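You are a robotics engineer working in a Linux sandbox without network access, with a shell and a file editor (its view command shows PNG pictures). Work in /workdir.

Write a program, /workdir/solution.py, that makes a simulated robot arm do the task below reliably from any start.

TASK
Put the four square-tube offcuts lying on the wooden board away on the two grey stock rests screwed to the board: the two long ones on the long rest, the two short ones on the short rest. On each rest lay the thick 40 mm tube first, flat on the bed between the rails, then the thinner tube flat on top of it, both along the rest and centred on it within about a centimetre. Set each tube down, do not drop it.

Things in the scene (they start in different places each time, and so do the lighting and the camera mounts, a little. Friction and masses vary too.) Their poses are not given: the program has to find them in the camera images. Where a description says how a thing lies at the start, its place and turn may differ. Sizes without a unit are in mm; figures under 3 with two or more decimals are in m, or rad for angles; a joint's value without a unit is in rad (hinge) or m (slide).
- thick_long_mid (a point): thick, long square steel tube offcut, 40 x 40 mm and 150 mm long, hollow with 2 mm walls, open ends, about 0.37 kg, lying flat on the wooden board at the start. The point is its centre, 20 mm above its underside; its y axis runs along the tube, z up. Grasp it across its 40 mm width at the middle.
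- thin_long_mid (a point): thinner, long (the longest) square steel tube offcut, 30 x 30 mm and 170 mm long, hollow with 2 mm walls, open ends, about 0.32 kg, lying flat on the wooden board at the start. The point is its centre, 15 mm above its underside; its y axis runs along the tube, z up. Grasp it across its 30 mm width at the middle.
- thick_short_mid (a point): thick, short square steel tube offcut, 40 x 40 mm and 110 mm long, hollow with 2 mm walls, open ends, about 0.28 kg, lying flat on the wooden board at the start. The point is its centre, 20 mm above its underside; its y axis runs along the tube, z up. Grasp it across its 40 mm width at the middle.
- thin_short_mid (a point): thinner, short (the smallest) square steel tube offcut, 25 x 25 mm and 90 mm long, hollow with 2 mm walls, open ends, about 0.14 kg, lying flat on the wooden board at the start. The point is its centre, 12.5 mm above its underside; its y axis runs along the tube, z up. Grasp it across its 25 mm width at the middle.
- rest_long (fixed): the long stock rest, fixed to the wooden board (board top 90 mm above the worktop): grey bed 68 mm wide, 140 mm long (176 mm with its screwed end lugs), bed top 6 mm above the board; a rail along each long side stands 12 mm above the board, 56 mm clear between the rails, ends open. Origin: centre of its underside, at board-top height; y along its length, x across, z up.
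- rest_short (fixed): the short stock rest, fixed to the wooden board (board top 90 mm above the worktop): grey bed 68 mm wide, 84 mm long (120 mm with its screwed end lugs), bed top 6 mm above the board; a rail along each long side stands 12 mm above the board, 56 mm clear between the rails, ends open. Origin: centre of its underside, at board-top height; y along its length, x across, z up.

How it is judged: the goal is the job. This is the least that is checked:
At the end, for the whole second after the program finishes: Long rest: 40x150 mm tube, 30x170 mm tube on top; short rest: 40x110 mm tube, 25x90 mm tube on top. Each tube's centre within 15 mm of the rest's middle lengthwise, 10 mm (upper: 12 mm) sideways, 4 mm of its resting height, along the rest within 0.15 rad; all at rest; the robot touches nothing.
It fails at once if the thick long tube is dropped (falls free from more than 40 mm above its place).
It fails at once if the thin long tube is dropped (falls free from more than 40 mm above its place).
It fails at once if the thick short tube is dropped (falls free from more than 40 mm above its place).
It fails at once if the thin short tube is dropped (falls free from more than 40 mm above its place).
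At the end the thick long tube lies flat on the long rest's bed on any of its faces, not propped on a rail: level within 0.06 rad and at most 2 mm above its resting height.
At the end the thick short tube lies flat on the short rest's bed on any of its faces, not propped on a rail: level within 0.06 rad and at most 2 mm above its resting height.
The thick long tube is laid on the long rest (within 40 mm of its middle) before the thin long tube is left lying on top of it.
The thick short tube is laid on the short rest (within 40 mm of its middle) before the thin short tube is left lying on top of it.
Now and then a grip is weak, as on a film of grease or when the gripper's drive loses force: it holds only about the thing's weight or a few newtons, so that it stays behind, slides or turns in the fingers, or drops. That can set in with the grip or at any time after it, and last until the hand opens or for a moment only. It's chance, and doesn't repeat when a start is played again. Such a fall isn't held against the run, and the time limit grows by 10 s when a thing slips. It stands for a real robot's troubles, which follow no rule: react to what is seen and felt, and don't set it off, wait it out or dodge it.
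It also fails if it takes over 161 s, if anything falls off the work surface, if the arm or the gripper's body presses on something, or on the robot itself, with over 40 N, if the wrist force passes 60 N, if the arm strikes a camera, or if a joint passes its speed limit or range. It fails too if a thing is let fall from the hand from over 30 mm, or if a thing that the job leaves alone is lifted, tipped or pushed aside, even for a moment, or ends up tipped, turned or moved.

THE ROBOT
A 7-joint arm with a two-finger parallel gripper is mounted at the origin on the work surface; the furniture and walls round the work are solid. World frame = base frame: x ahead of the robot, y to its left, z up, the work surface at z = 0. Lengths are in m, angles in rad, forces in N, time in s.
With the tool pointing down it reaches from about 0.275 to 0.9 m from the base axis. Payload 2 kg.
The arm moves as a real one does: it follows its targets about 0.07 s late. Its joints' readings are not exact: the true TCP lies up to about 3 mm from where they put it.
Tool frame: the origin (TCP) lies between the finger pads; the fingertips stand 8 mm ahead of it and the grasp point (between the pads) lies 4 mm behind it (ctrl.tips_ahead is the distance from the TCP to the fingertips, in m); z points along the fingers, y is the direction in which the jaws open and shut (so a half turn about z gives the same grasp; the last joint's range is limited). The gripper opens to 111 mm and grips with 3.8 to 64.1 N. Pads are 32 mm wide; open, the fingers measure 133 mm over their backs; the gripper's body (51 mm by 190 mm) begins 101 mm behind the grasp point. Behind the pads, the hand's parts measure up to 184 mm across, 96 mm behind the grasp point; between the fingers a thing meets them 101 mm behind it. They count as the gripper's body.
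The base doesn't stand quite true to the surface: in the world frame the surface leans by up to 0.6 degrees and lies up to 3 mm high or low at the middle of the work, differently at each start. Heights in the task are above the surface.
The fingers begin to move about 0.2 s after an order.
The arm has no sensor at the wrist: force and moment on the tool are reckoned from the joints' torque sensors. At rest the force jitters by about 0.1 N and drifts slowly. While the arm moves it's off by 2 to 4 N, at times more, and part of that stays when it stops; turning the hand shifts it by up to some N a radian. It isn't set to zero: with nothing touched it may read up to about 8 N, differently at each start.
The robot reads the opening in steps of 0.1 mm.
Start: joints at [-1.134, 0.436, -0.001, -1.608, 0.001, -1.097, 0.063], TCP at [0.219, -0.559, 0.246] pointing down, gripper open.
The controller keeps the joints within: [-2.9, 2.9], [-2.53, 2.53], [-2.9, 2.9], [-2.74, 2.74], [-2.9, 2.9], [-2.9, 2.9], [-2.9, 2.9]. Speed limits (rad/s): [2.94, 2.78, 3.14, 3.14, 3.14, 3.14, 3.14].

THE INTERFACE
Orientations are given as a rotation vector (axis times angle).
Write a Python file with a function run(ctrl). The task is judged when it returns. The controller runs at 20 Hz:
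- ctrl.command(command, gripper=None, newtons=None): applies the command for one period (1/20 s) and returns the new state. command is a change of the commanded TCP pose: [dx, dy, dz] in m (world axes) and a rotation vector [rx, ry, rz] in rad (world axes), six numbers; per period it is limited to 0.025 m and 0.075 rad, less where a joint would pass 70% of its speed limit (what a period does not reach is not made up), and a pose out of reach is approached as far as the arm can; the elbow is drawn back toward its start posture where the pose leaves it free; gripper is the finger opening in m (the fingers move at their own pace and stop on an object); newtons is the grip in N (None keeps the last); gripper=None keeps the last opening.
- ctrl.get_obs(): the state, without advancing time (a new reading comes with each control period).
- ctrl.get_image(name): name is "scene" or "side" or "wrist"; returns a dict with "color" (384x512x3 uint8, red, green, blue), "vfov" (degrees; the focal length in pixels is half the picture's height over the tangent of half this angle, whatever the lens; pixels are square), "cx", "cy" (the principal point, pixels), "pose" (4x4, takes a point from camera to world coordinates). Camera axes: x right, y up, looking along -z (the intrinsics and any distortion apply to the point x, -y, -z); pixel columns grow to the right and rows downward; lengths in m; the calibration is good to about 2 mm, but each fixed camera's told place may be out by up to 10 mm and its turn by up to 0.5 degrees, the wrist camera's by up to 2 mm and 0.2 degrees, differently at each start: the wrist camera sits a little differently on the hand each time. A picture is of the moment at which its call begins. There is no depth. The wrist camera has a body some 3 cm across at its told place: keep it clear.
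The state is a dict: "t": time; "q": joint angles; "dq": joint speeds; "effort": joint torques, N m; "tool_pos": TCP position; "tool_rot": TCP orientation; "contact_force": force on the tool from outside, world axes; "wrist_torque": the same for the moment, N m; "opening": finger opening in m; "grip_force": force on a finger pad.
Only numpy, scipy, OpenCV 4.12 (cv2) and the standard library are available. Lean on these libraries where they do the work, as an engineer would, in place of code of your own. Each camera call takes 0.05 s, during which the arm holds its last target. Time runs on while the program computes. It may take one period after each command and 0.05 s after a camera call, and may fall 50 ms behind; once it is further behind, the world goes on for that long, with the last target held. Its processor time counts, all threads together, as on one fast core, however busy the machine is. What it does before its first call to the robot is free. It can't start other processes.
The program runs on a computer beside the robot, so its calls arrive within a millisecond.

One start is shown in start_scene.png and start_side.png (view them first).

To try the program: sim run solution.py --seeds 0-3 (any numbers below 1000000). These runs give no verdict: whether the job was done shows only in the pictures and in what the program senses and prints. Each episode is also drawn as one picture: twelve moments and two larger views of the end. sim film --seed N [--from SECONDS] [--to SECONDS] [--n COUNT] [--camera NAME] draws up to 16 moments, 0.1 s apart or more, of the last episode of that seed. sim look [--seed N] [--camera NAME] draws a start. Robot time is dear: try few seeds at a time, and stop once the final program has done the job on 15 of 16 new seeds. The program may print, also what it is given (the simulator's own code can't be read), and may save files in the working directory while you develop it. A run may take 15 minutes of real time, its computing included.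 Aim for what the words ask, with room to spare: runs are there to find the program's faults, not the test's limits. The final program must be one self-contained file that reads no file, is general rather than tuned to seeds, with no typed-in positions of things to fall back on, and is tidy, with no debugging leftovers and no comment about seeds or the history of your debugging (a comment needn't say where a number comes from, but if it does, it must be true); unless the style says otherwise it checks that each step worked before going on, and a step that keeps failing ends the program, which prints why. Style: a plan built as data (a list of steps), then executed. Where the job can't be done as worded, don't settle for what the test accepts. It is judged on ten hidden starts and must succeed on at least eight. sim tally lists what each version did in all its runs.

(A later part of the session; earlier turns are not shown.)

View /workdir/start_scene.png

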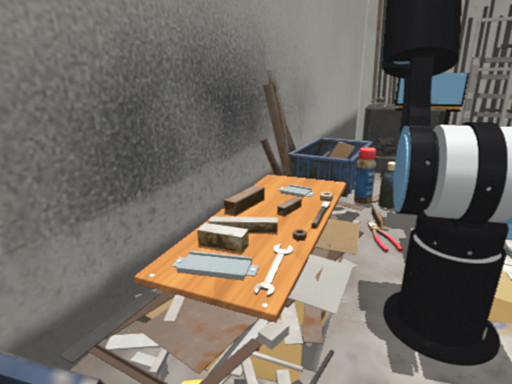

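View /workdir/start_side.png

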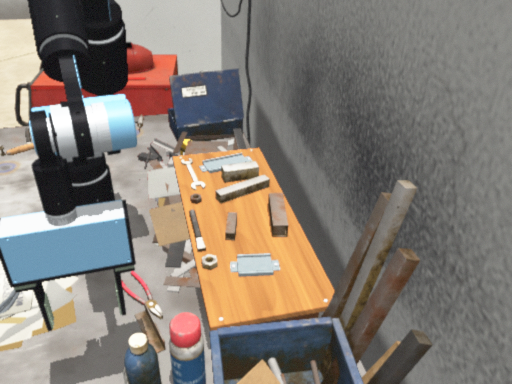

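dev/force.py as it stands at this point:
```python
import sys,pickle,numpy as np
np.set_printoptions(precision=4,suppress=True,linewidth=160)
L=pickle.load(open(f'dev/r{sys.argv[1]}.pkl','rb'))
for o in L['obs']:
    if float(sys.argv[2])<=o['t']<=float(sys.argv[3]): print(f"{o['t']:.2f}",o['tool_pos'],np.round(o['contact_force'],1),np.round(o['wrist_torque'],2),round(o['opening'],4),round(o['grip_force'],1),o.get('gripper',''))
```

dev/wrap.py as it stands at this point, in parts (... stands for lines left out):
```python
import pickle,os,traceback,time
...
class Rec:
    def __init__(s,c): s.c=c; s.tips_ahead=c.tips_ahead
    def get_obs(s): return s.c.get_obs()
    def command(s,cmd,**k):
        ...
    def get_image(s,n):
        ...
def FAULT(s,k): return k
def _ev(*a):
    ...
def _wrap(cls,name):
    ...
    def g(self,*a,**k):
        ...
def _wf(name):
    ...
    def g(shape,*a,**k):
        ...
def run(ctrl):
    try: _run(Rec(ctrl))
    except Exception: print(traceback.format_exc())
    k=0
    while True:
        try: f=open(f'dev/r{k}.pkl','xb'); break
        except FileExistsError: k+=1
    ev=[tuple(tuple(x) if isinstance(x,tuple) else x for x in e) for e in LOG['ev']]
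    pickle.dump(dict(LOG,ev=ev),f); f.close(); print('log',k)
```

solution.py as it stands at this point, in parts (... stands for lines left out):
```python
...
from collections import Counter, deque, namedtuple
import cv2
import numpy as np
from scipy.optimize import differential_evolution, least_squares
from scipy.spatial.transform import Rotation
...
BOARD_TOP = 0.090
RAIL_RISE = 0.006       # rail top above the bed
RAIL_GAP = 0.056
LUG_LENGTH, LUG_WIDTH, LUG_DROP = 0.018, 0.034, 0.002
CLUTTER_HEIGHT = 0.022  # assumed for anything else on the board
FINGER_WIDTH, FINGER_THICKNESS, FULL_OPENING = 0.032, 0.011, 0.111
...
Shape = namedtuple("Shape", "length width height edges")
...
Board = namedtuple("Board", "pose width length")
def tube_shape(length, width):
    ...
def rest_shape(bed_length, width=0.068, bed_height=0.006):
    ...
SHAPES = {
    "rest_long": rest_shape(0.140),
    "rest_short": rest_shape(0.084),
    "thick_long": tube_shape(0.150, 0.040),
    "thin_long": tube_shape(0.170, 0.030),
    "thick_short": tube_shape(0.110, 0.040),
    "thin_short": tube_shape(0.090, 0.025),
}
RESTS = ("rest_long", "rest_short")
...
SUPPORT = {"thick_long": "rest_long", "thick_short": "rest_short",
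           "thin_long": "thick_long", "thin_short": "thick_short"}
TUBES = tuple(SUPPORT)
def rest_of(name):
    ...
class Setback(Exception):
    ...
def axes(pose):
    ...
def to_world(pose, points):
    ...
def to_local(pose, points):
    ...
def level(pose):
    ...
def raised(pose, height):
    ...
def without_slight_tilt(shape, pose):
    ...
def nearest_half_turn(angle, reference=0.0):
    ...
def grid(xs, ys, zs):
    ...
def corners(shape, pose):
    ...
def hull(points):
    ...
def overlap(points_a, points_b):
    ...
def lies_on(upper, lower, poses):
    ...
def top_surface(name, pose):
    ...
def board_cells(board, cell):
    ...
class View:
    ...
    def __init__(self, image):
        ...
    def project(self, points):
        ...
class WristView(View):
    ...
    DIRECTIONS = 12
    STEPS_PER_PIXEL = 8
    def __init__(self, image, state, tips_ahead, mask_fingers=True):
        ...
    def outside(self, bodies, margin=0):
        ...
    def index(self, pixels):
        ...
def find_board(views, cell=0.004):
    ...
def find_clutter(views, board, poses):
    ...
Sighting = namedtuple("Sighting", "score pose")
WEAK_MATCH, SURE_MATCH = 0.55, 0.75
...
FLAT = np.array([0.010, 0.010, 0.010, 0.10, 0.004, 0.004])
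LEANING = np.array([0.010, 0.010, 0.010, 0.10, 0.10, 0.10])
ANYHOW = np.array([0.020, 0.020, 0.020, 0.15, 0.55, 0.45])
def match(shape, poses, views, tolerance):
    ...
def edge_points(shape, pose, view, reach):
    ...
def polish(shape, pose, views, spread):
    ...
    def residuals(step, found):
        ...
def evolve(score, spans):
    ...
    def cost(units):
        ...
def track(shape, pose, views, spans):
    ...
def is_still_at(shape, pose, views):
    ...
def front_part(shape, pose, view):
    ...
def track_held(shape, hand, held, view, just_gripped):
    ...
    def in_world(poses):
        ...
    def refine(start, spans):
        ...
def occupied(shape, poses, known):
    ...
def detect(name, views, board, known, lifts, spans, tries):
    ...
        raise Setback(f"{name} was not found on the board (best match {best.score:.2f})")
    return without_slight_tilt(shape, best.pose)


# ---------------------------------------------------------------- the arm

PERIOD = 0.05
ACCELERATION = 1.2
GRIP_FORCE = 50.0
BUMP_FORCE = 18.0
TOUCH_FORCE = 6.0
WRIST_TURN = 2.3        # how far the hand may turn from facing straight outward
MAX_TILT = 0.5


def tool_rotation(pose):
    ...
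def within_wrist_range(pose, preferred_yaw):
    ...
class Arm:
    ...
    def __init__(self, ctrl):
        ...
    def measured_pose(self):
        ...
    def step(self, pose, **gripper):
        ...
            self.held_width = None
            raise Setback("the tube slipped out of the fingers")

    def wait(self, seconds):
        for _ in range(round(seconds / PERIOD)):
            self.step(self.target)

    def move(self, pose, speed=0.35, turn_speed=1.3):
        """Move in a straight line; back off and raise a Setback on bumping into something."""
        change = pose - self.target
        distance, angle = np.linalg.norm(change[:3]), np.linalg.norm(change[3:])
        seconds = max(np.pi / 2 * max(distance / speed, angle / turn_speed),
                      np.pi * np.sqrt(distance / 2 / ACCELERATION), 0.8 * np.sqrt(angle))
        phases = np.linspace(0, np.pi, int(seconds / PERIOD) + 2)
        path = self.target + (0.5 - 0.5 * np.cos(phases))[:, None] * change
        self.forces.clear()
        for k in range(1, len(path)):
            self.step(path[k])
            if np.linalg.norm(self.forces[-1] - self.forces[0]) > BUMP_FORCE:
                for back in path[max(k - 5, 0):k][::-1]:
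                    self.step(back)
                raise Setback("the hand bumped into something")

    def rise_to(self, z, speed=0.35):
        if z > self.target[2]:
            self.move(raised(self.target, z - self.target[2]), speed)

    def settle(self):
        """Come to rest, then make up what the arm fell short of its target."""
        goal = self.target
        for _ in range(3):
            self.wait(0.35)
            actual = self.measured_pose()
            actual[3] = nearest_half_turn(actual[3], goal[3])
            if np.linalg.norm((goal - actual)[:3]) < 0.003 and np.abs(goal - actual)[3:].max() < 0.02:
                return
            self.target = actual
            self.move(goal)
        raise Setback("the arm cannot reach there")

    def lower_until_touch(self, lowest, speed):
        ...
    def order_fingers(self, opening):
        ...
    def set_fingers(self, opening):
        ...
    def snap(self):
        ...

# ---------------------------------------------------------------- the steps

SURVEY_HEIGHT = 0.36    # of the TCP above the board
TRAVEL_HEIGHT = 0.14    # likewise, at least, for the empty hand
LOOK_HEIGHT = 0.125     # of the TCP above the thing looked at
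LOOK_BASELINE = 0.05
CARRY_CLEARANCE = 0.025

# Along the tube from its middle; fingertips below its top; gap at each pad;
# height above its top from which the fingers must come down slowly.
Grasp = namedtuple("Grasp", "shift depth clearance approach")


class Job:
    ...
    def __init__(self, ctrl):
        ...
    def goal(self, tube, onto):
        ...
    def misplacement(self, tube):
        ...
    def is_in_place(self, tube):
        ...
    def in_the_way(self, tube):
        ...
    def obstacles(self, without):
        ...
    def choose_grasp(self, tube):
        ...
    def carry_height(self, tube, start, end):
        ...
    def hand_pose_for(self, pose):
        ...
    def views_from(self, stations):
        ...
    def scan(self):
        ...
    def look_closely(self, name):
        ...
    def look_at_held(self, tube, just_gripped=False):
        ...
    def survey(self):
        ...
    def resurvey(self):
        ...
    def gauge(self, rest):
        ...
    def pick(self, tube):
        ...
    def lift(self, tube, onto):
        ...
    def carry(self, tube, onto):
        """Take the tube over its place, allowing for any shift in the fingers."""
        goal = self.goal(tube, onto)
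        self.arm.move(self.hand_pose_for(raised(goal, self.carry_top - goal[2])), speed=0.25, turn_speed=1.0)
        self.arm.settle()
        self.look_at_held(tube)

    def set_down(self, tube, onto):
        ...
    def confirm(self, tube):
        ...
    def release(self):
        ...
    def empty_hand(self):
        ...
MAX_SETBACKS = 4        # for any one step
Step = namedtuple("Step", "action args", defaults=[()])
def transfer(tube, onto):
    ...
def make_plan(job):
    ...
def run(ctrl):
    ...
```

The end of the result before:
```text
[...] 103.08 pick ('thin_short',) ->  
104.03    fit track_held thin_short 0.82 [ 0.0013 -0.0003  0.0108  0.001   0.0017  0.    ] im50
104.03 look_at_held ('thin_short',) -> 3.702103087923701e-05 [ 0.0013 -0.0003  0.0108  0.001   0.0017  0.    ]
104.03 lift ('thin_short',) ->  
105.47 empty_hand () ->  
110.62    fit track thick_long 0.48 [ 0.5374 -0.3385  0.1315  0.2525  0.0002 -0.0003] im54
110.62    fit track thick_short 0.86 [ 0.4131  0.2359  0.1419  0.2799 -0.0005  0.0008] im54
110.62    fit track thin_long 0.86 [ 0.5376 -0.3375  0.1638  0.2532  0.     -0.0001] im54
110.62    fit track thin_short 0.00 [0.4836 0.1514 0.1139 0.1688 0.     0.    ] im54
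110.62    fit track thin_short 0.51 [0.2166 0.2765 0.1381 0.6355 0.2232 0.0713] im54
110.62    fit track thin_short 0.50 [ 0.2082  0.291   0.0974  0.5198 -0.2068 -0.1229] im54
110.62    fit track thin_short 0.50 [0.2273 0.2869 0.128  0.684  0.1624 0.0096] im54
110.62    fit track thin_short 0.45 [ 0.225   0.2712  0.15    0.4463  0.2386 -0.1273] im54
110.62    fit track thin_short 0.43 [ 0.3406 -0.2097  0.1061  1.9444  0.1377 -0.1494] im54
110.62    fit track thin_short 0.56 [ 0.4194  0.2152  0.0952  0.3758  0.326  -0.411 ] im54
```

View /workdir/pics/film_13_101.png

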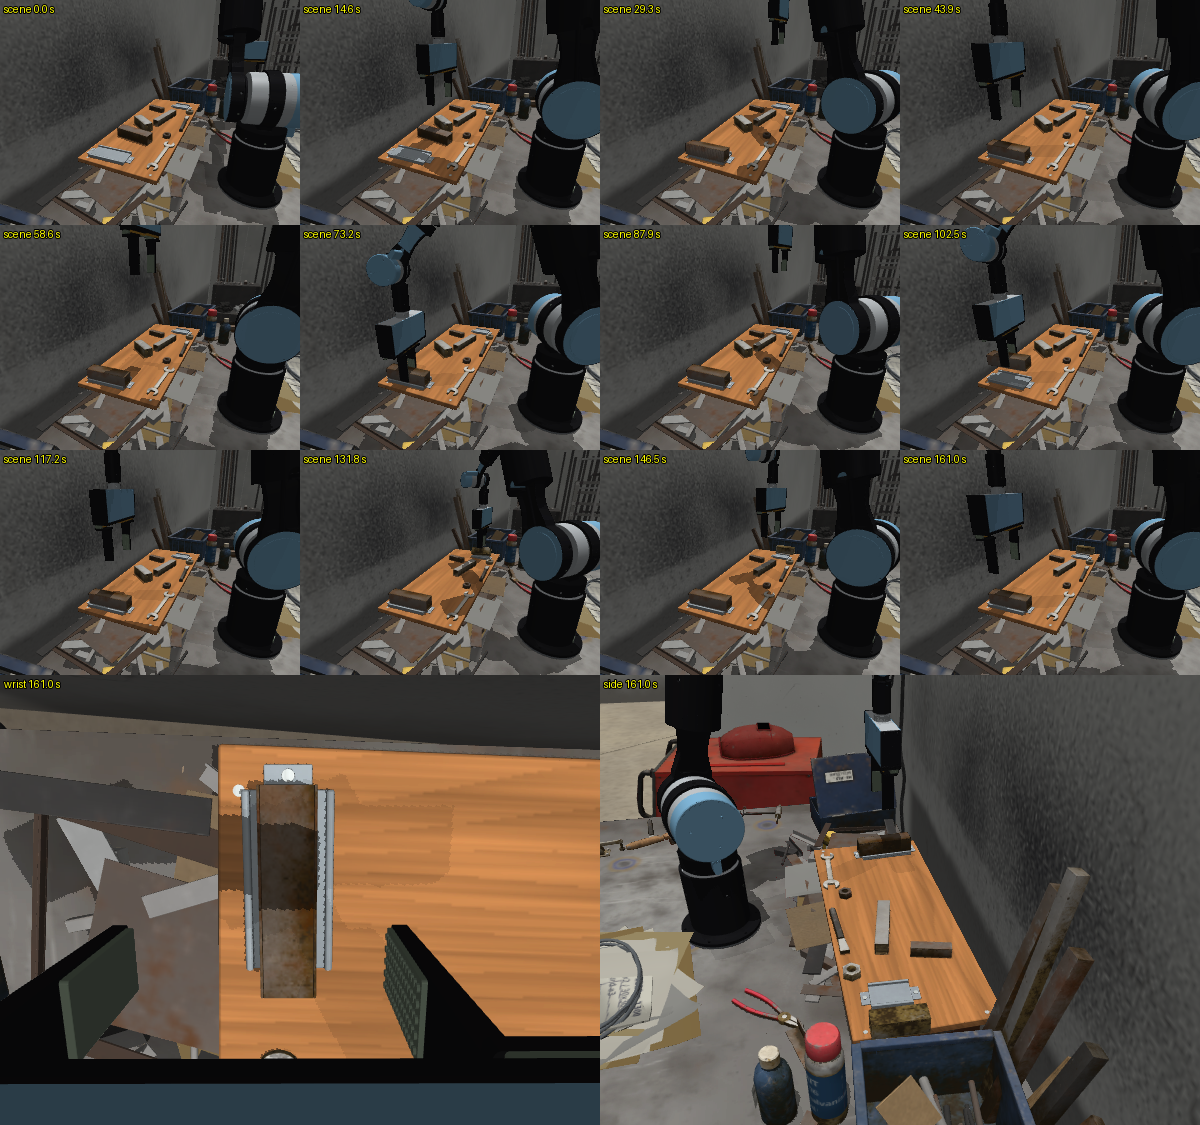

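```bash
cd /workdir; cat > dev/m.py <<'E'
import sys,pickle
exec(open('solution.py').read())
rows=[]
for a in sys.argv[1:]:
    k,i=a.split(':');L=pickle.load(open(f'dev/r{k}.pkl','rb'));n,im,o=L['ims'][int(i)]
    v=WristView(im,o,.008);c=im['color'][...,::-1]
    e=c//2; e[v.wood]=(0,90,160); e[v.distance.min(0)==0]=255
    rows.append(np.hstack([c,cv2.applyColorMap(np.clip(v.orange*300,0,255).astype('u1'),cv2.COLORMAP_TURBO),e])[:300])
cv2.imwrite('dev/a.png',np.vstack(rows))
E
python3 dev/m.py 0:21 0:22 0:26 1:50 1:51; python3 dev/force.py 1 73 74.3
```

View /workdir/dev/a.png

```text
73.02 [ 0.5055 -0.1684  0.109 ] [-0.3  9.3 -2.1] [-1.22 -0.11 -0.31] 0.05 0.0 
73.07 [ 0.5055 -0.1684  0.1077] [-0.6  8.9 -2.3] [-1.17 -0.14 -0.29] 0.05 0.0 
73.12 [ 0.5055 -0.1684  0.1065] [-0.7  8.8 -2.3] [-1.15 -0.18 -0.3 ] 0.05 0.0 
73.17 [ 0.5054 -0.1684  0.1053] [-0.9  8.8 -2.5] [-1.15 -0.2  -0.3 ] 0.05 0.0 0.0
73.22 [ 0.5052 -0.1683  0.1045] [-0.7  8.5 -2.7] [-1.13 -0.16 -0.29] 0.05 0.0 
73.27 [ 0.5051 -0.1683  0.1044] [-0.7  8.7 -2.3] [-1.16 -0.15 -0.3 ] 0.05 0.0 
73.32 [ 0.5052 -0.1683  0.1043] [-0.7  8.8 -2.3] [-1.17 -0.15 -0.3 ] 0.05 0.0 
73.37 [ 0.5052 -0.1684  0.1043] [-0.8  9.  -2.4] [-1.17 -0.17 -0.32] 0.0437 0.0 
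73.42 [ 0.5053 -0.1684  0.1043] [-0.7  8.9 -2.3] [-1.17 -0.19 -0.3 ] 0.0321 0.0 
73.47 [ 0.5053 -0.1684  0.1043] [-0.9  9.4 -1.4] [-1.08 -0.08 -0.32] 0.0298 49.9 
73.52 [ 0.5053 -0.1684  0.1043] [-0.4  8.7 -3.9] [-1.28 -0.19 -0.31] 0.0298 49.9 
73.57 [ 0.5053 -0.1684  0.1043] [-0.4  8.8 -4.7] [-1.24 -0.2  -0.31] 0.0298 49.9 
73.62 [ 0.5052 -0.1682  0.1044] [-0.3  8.8 -4.8] [-1.23 -0.17 -0.3 ] 0.0299 41.1 
73.72 [ 0.5052 -0.1682  0.1045] [-1.   9.3 -5. ] [-1.08 -0.09 -0.29] 0.0299 26.2 
73.77 [ 0.5052 -0.1682  0.1049] [-0.4  9.  -5.4] [-1.18 -0.27 -0.31] 0.0299 26.1 
73.82 [ 0.5046 -0.1681  0.1061] [-0.5  8.7 -5.6] [-1.2  -0.24 -0.31] 0.0299 26.1 
73.87 [ 0.5039 -0.168   0.1089] [-0.9  9.2 -6.6] [-1.24 -0.2  -0.31] 0.0299 26.1 
73.92 [ 0.5038 -0.168   0.1134] [-0.3  8.9 -6.1] [-1.21 -0.09 -0.29] 0.0299 26.1 
73.97 [ 0.5041 -0.168   0.1194] [-1.1  9.3 -5.8] [-1.19 -0.2  -0.32] 0.0298 26.1 
74.02 [ 0.5047 -0.1681  0.1264] [-1.2  9.9 -5.3] [-1.09 -0.18 -0.33] 0.0292 25.7 
74.07 [ 0.5052 -0.168   0.1343] [-1.7  9.1 -2.8] [-1.19 -0.04 -0.31] 0.0109 0.0 
74.12 [ 0.5062 -0.1684  0.1421] [-1.2  9.8 -1.1] [-1.27 -0.2  -0.35] 0.0038 0.0 
74.17 [ 0.5075 -0.1688  0.1476] [-0.   9.3 -1.4] [-1.24 -0.21 -0.32] 0.0013 0.0 
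74.22 [ 0.5073 -0.1688  0.1508] [-0.2  9.7 -2.8] [-1.3  -0.22 -0.35] 0.0005 0.0 
74.27 [ 0.5058 -0.1684  0.1541] [-0.  10.3 -3.4] [-1.34 -0.06 -0.33] 0.0005 0.0
```

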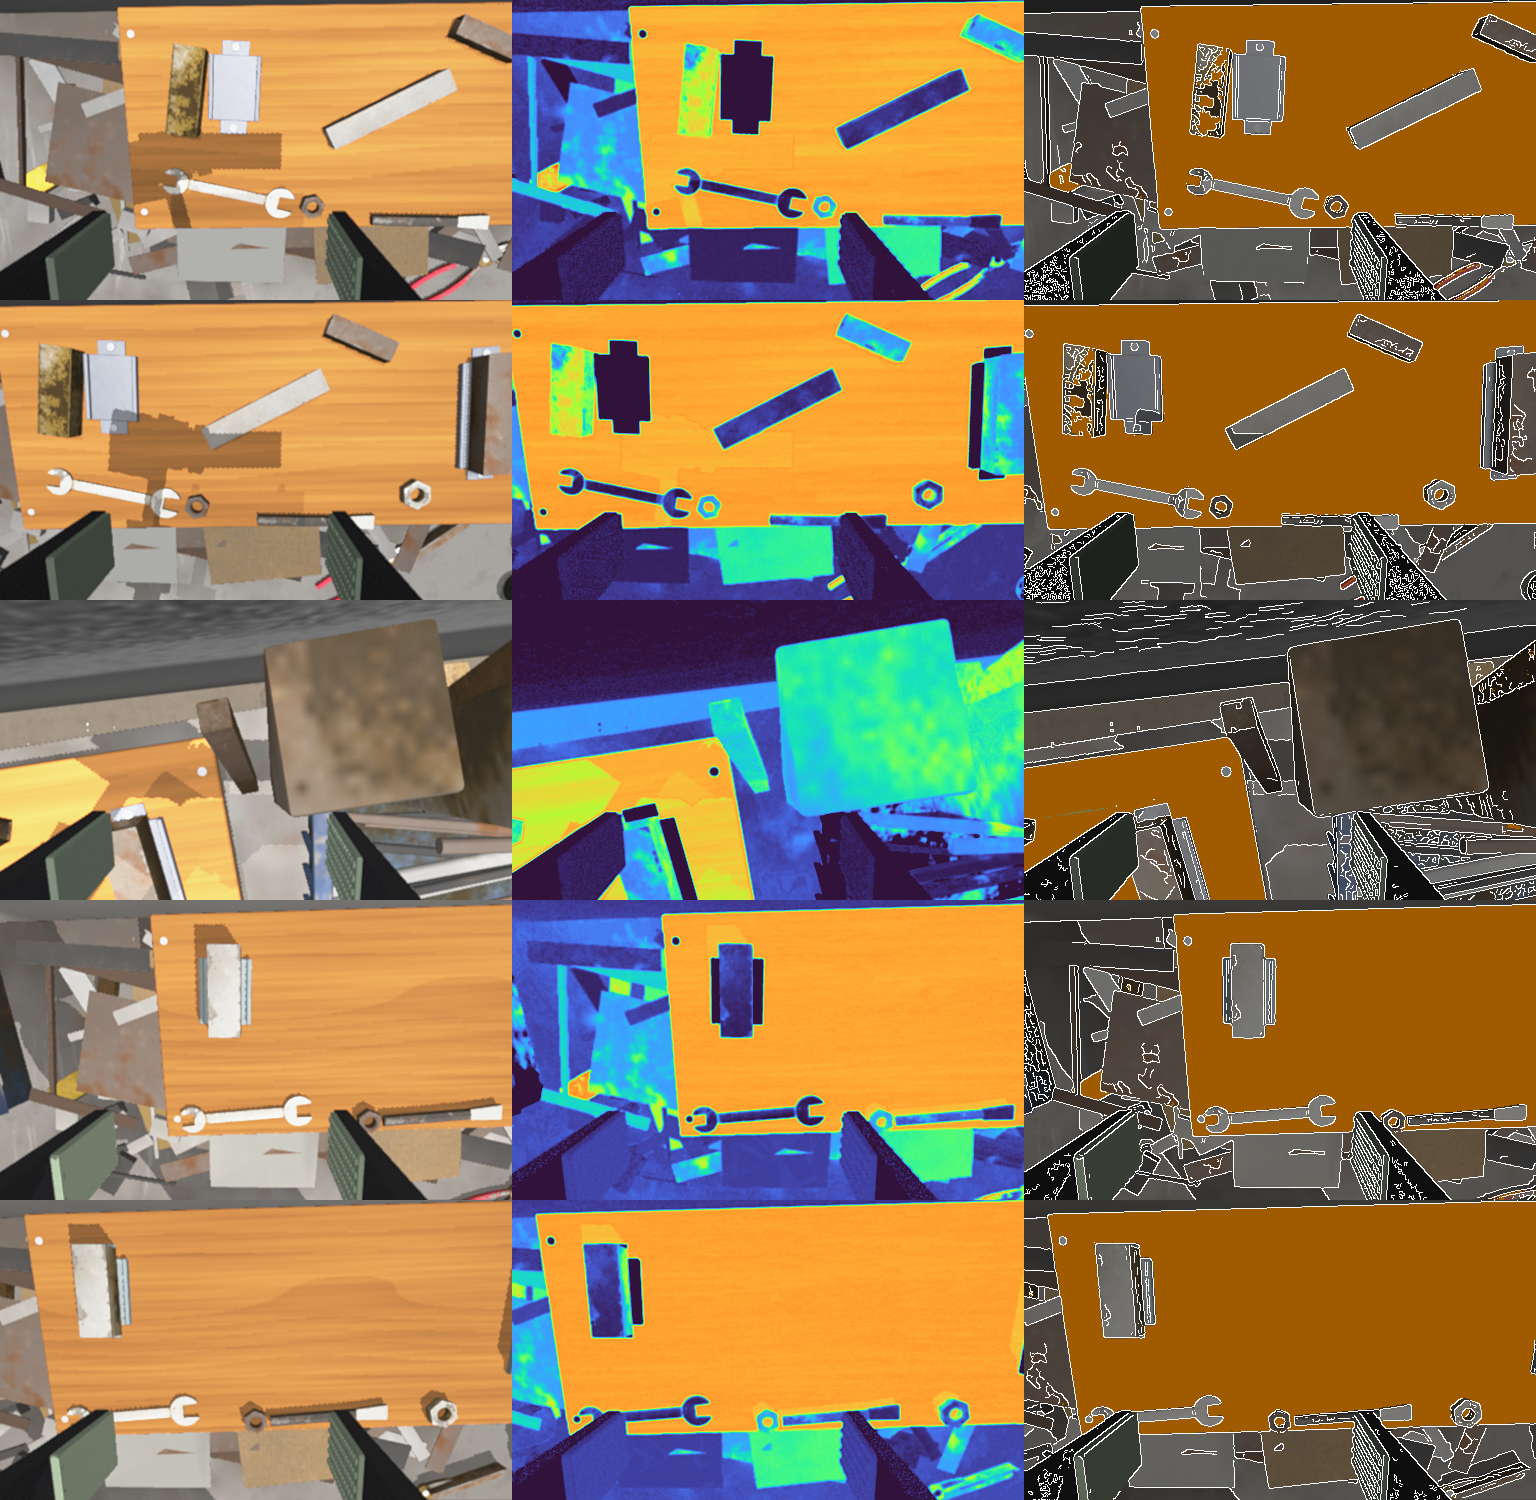

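```bash
cd /workdir; sim film --seed 117 --from 105 --to 106.5 --n 12 --camera scene; mv dev/r0.pkl dev/old/f120.pkl; mv dev/r1.pkl dev/old/f117.pkl; cat > dev/roll.py <<'E'

# ---- development only: topple every tube onto another face and photograph the result
def _run(ctrl):
    job=Job(ctrl); job.survey(); arm=job.arm; spots=[]
    for tube in TUBES:
        try:
            job.pick(tube); arm.rise_to(arm.target[2]+.022,.15); p=arm.target.copy()
            side=np.sign(to_local(p,job.board.pose[:3])[1]); y=axes(p)[:,1]*side
            arm.held_width=None
            r=p.copy(); r[5]=-.35*side; r[:3]-=y*.02; arm.move(r)
            for k in range(7):
                arm.step(arm.target+np.r_[y*min(.005*(k+1),.012),0,0,0]*(k>1),**({'gripper':.111} if k==0 else {}))
            arm.rise_to(.2); spots.append(p)
        except Setback as e: print(tube,e); job.empty_hand()
    job.scan()
    for p in spots:
        o=raised(level(p),.11); job.views_from([np.r_[to_world(o,[0,np.copysign(.05,to_local(o,job.board.pose[:3])[1]),0]),o[3:]],o])
E
cat solution.py dev/wrap.py dev/roll.py > devroll.py && sim run devroll.py --seeds 111,1,116
```

```text
picture: /workdir/pics/part_0_117.png
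seed 111: ran (60.4 s, 4.6 s of it while the program computed)
  peaks (forces smoothed over 0.04 s; joint_speed as a share of its limit): {'wrist_N': 5.24, 'joint_speed': 0.51}
  printed:
    log 2
seed 1: ran (52.96 s, 3.86 s of it while the program computed)
  peaks (forces smoothed over 0.04 s; joint_speed as a share of its limit): {'wrist_N': 5.93, 'joint_speed': 0.59}
  printed:
    thin_short it is not where it was expected (match 0.05)
    log 0
seed 116: ran (52.91 s, 6.06 s of it while the program computed)
  peaks (forces smoothed over 0.04 s; joint_speed as a share of its limit): {'wrist_N': 6.35, 'joint_speed': 0.47}
  printed:
    thick_short the hand bumped into something
    thin_short it is not where it was expected (match 0.00)
    log 1
seed 1 drawn, picture: /workdir/pics/film_16_1.png
seed 111 drawn, picture: /workdir/pics/film_16_111.png
seed 116 drawn, picture: /workdir/pics/film_16_116.png
3 run
```

```bash
cd /workdir; for k in 0 1 2; do mv dev/r$k.pkl dev/old/roll$k.pkl; done; cat > dev/s.py <<'E'
import sys,pickle,cv2,numpy as np
rows=[]
for k in range(3):
    L=pickle.load(open(f'dev/old/roll{k}.pkl','rb'))
    hi=[i for i,(n,im,o) in enumerate(L['ims']) if n=='wrist' and o['tool_pos'][2]>.4]
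    print(hi,len(L['ims']))
    rows.append(np.hstack([L['ims'][i][1]['color'][:300,:,::-1] for i in hi[4:]]))
    rows.append(np.hstack([L['ims'][min(i,len(L['ims'])-1)][1]['color'][:300,:,::-1] for i in range(hi[-1]+2,hi[-1]+9,2)]))
cv2.imwrite('dev/a.png',np.vstack(rows))
E
python3 dev/s.py
```

View /workdir/dev/a.png

View /workdir/pics/part_0_117.png

```text
[2, 3, 4, 5, 17, 18, 19, 20] 27
[2, 3, 4, 5, 17, 18, 19, 20] 25
[2, 3, 4, 5, 18, 19, 20, 21] 30
```

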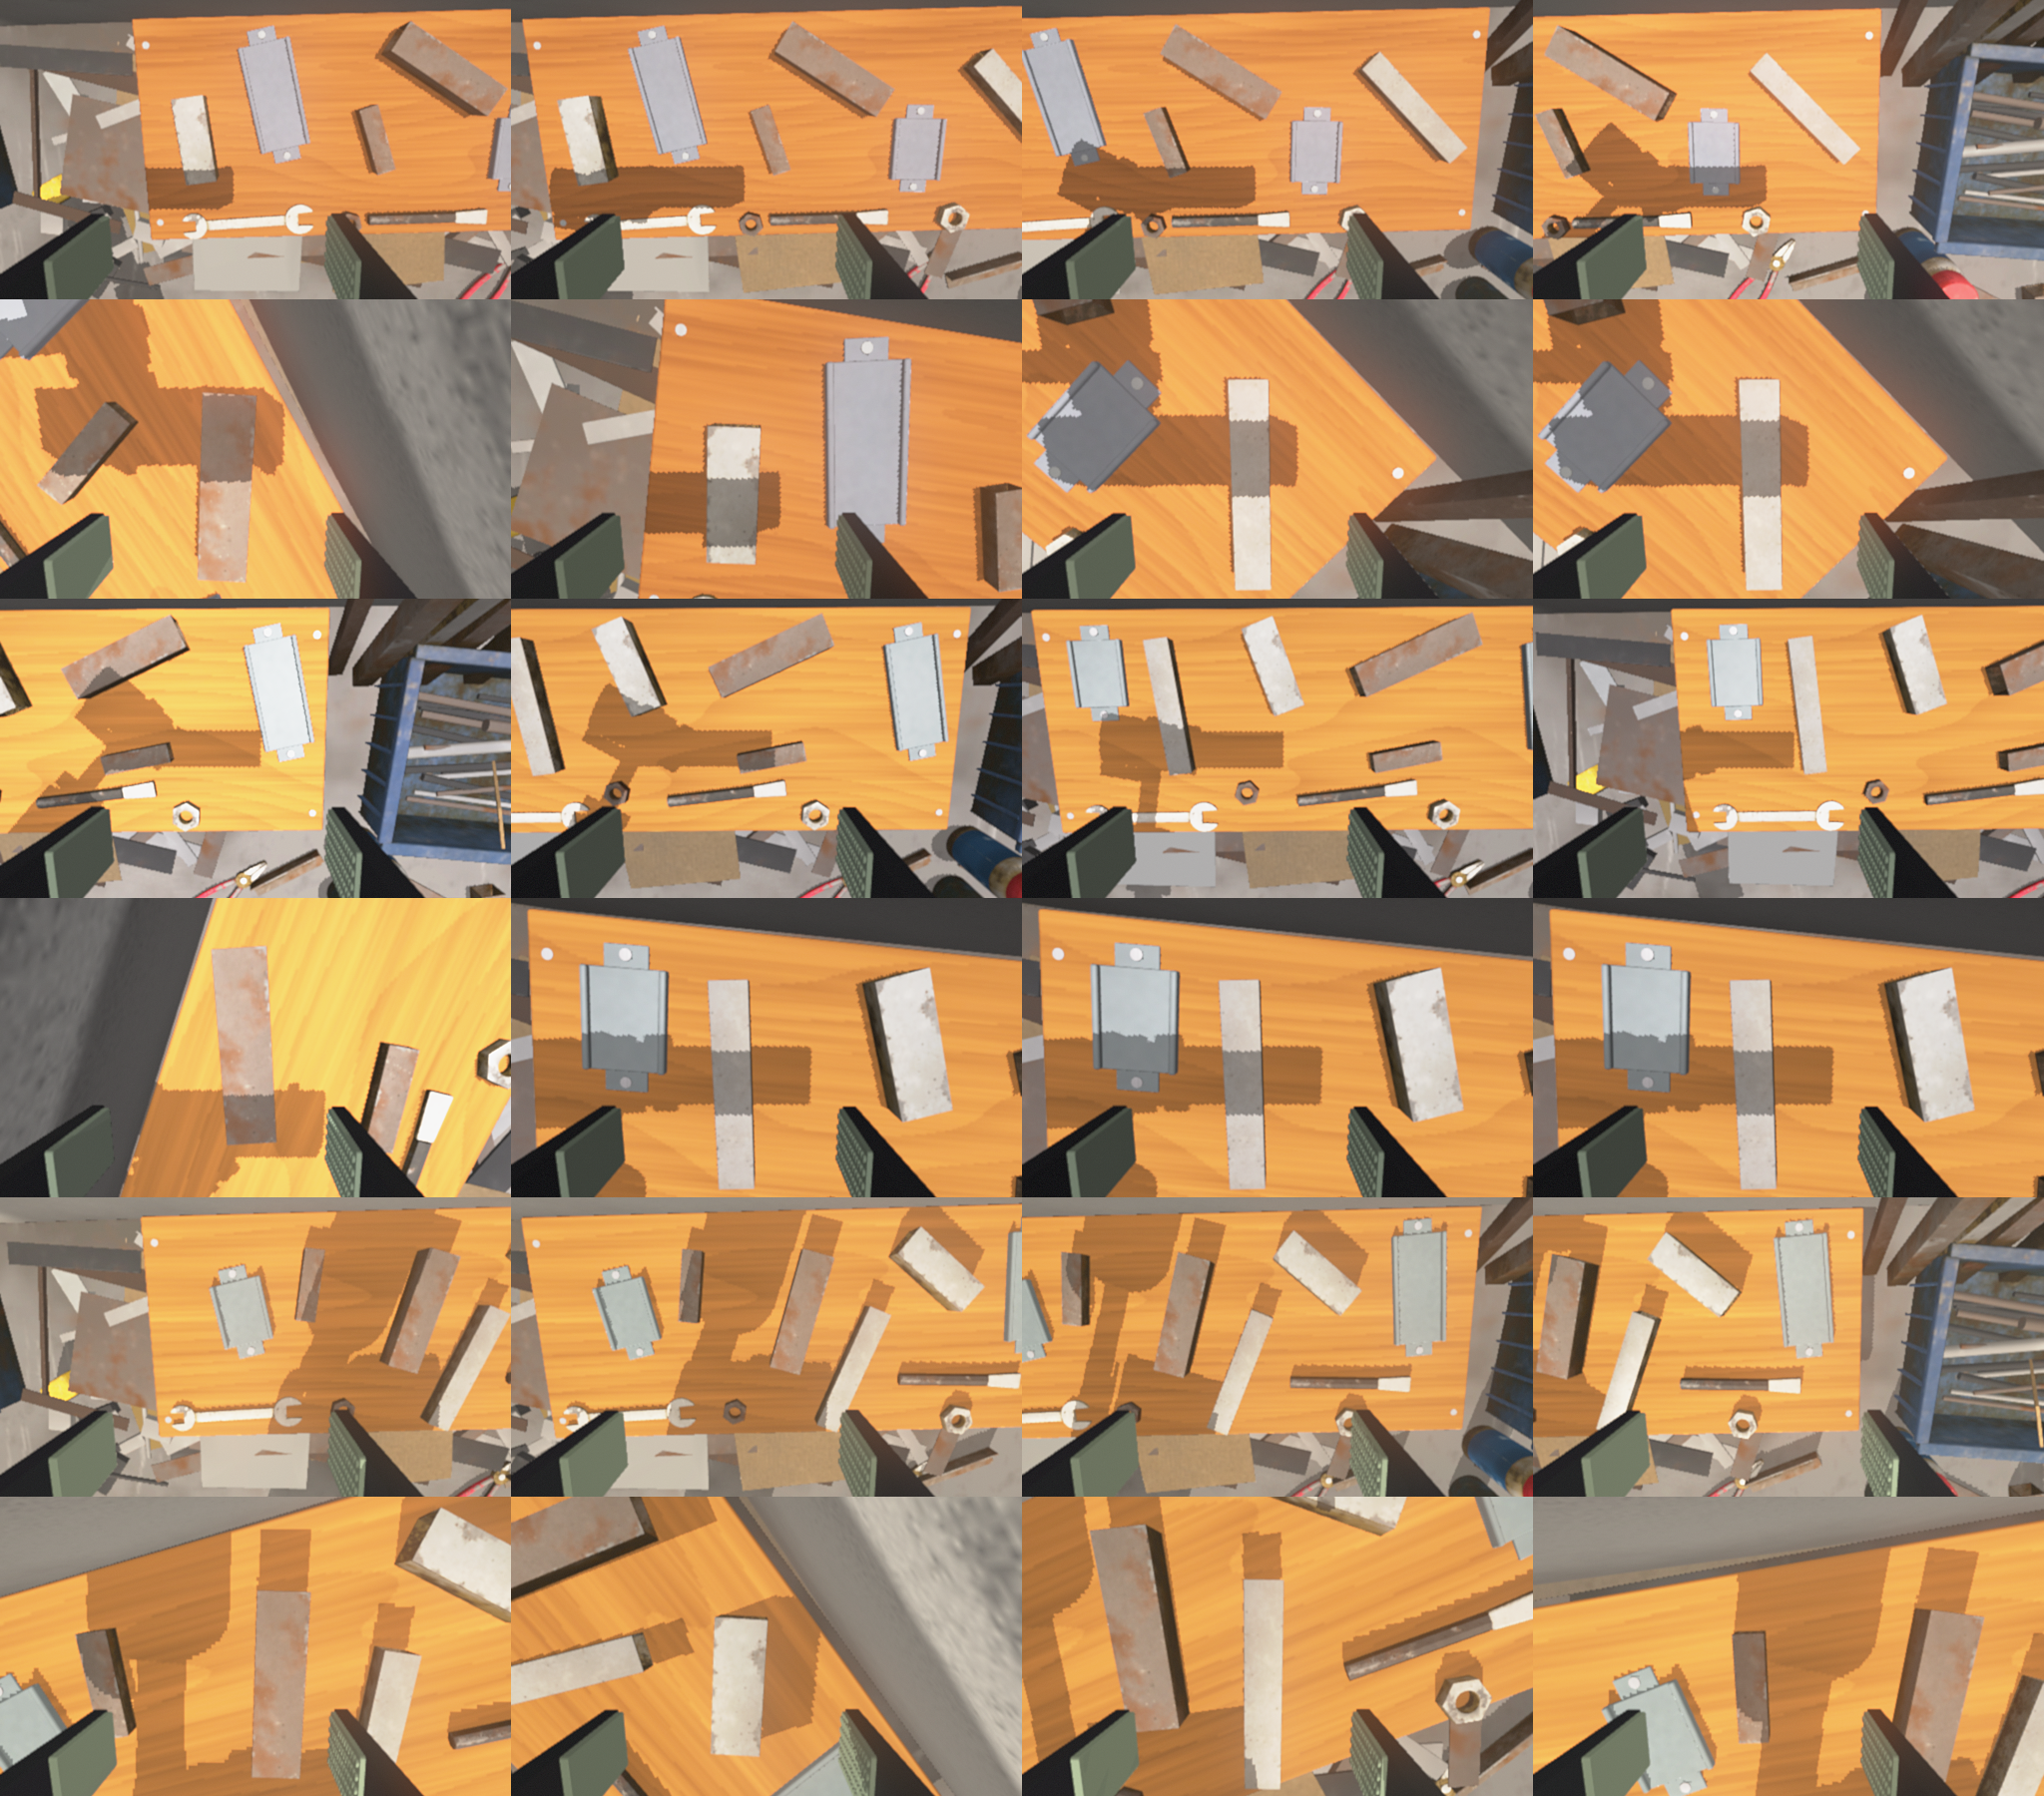

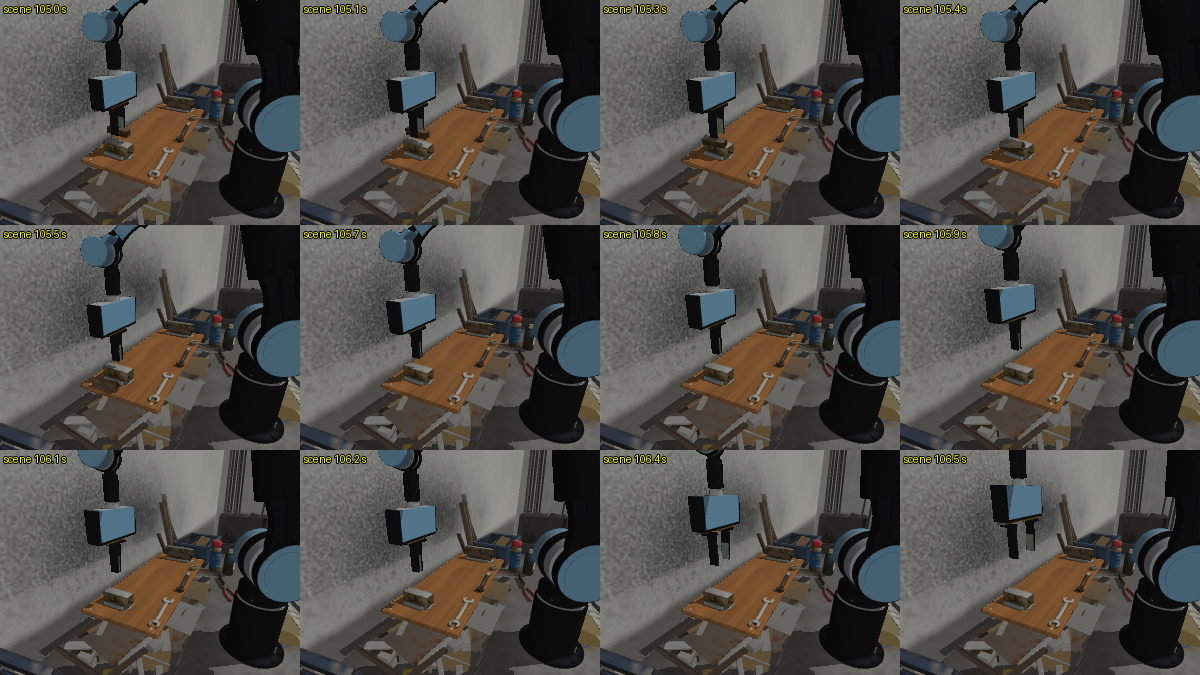

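```bash
cd /workdir; python3 - <<'E'
s=open('solution.py').read()
def rep(a,b):
    global s
    assert s.count(a)==1,a
    s=s.replace(a,b)
a=s.index("    def move(self, pose");b=s.index("    def settle")
s=s[:a]+'''    def grip_is_weak(self):
        return bool(self.held_width) and self.state["grip_force"] < 0.8 * GRIP_FORCE

    def move(self, pose, speed=SPEED, braking=ACCELERATION):
        """Move in a straight line; back off and raise a Setback on bumping into something.

        While the grip feels weak the pace drops, so that a tube that falls is not thrown.
        """
        start, change = self.target, pose - self.target
        length = max(np.linalg.norm(change[:3]), TURN_RADIUS * np.linalg.norm(change[3:]))
        done, pace, gain, half_loss = [0.0], 0.0, ACCELERATION * PERIOD, braking * PERIOD / 2
        self.forces.clear()
        while done[-1] < length:
            stopping = np.sqrt(2 * braking * (length - done[-1]) + half_loss ** 2) - half_loss
            limit = min(speed, WEAK_GRIP_SPEED) if self.grip_is_weak() else speed
            pace = min(np.clip(limit, pace - 2 * gain, pace + gain), max(stopping, 0.005))
            done.append(min(done[-1] + pace * PERIOD, length))
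            self.step(start + change * done[-1] / length)
            if np.linalg.norm(self.forces[-1] - self.forces[0]) > BUMP_FORCE:
                for back in done[-2:-7:-1]:
                    self.step(start + change * back / length)
                raise Setback("the hand bumped into something")

    def rise_to(self, z, speed=SPEED):
        if z > self.target[2]:
            self.move(raised(self.target, z - self.target[2]), speed)

'''+s[b:]
rep("ACCELERATION = 1.2\n","SPEED, WEAK_GRIP_SPEED, ACCELERATION = 0.3, 0.06, 0.9\nTURN_RADIUS = 0.25      # a turn counts as a move of this much per radian\n")
rep("speed=0.25, turn_speed=1.0)","speed=0.2, braking=0.1)")
rep("CARRY_CLEARANCE = 0.025","CARRY_CLEARANCE = 0.018")
open('solution.py','w').write(s)
E
cat > dev/roll.py <<'E'

# ---- development only: topple every tube onto another face and photograph the result
def _run(ctrl):
    job=Job(ctrl); job.survey(); arm=job.arm; spots=[]
    for tube in TUBES:
        try:
            job.pick(tube); arm.rise_to(.17,.15); p=arm.target.copy(); p[3]=job.board.pose[3]
            loc=to_local(job.board.pose,p[:3]); loc[0]=np.clip(loc[0],-.01,.03); p[:3]=to_world(job.board.pose,loc)
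            arm.move(p); side=np.sign(loc[1]); arm.held_width=None
            r=p.copy(); r[5]=1.0*side; r[2]=.16; arm.move(r); arm.set_fingers(.111); arm.wait(.3)
            arm.move(raised(p,.05)); spots.append(raised(p,-.05))
            job.poses[tube]=raised(p,-.05)
        except Setback as e: print(tube,e); job.empty_hand()
    job.scan()
    for p in spots:
        o=raised(level(p),.125); job.views_from([np.r_[to_world(o,[0,np.copysign(.05,to_local(o,job.board.pose[:3])[1]),0]),o[3:]],o])
E
cat solution.py dev/wrap.py dev/roll.py > devroll.py && sim run devroll.py --seeds 111,1;  for k in 0 1; do mv dev/r$k.pkl dev/old/roll$k.pkl; done; sed -i 's/range(3)/range(2)/' dev/s.py; python3 dev/s.py
```

View /workdir/dev/a.png

```text
seed 111: ran (52.93 s, 3.88 s of it while the program computed)
  peaks (forces smoothed over 0.04 s; joint_speed as a share of its limit): {'wrist_N': 52.62, 'joint_speed': 0.7}
  printed:
    thin_short the hand bumped into something
    Traceback (most recent call last):
      File "/workdir/devroll.py", line 908, in run
        try: _run(Rec(ctrl))
             ~~~~^^^^^^^^^^^
      File "/workdir/devroll.py", line 929, in _run
        job.scan()
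        ~~~~~~~~^^
      File "/workdir/devroll.py", line 679, in scan
        return self.views_from([np.r_[p, self.board.pose[3:]] for p in to_world(self.board.pose, spots)])
               ~~~~~~~~~~~~~~~^^^^^^^^^^^^^^^^^^^^^^^^^^^^^^^^^^^^^^^^^^^^^^^^^^^^^^^^^^^^^^^^^^^^^^^^^^^
      File "/workdir/devroll.py", line 666, in views_from
        arm.rise_to(BOARD_TOP + TRAVEL_HEIGHT)
        ~~~~~~~~~~~^^^^^^^^^^^^^^^^^^^^^^^^^^^
      File "/workdir/devroll.py", line 516, in rise_to
        self.move(raised(self.target, z - self.target[2]), speed)
        ~~~~~~~~~^^^^^^^^^^^^^^^^^^^^^^^^^^^^^^^^^^^^^^^^^^^^^^^^
      File "/workdir/devroll.py", line 512, in move
        raise Setback("the hand bumped into something")
    program.Setback: the hand bumped into something
    
    log 1
seed 1: ran (56.2 s, 4.35 s of it while the program computed)
  peaks (forces smoothed over 0.04 s; joint_speed as a share of its limit): {'wrist_N': 35.62, 'joint_speed': 0.68}
  printed:
    thin_short the hand bumped into something
    Traceback (most recent call last):
      File "/workdir/devroll.py", line 908, in run
        try: _run(Rec(ctrl))
             ~~~~^^^^^^^^^^^
      File "/workdir/devroll.py", line 929, in _run
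        job.scan()
        ~~~~~~~~^^
      File "/workdir/devroll.py", line 679, in scan
        return self.views_from([np.r_[p, self.board.pose[3:]] for p in to_world(self.board.pose, spots)])
               ~~~~~~~~~~~~~~~^^^^^^^^^^^^^^^^^^^^^^^^^^^^^^^^^^^^^^^^^^^^^^^^^^^^^^^^^^^^^^^^^^^^^^^^^^^
      File "/workdir/devroll.py", line 666, in views_from
        arm.rise_to(BOARD_TOP + TRAVEL_HEIGHT)
        ~~~~~~~~~~~^^^^^^^^^^^^^^^^^^^^^^^^^^^
      File "/workdir/devroll.py", line 516, in rise_to
        self.move(raised(self.target, z - self.target[2]), speed)
        ~~~~~~~~~^^^^^^^^^^^^^^^^^^^^^^^^^^^^^^^^^^^^^^^^^^^^^^^^
      File "/workdir/devroll.py", line 512, in move
        raise Setback("the hand bumped into something")
    program.Setback: the hand bumped into something
    
    log 0
seed 1 drawn, picture: /workdir/pics/film_18_1.png
seed 111 drawn, picture: /workdir/pics/film_18_111.png
2 run
[2, 3, 4, 5] 18
Traceback (most recent call last):
  File "/workdir/dev/s.py", line 7, in <module>
    rows.append(np.hstack([L['ims'][i][1]['color'][:300,:,::-1] for i in hi[4:]]))
                ~~~~~~~~~^^^^^^^^^^^^^^^^^^^^^^^^^^^^^^^^^^^^^^^^^^^^^^^^^^^^^^^^
ValueError: need at least one array to concatenate
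```

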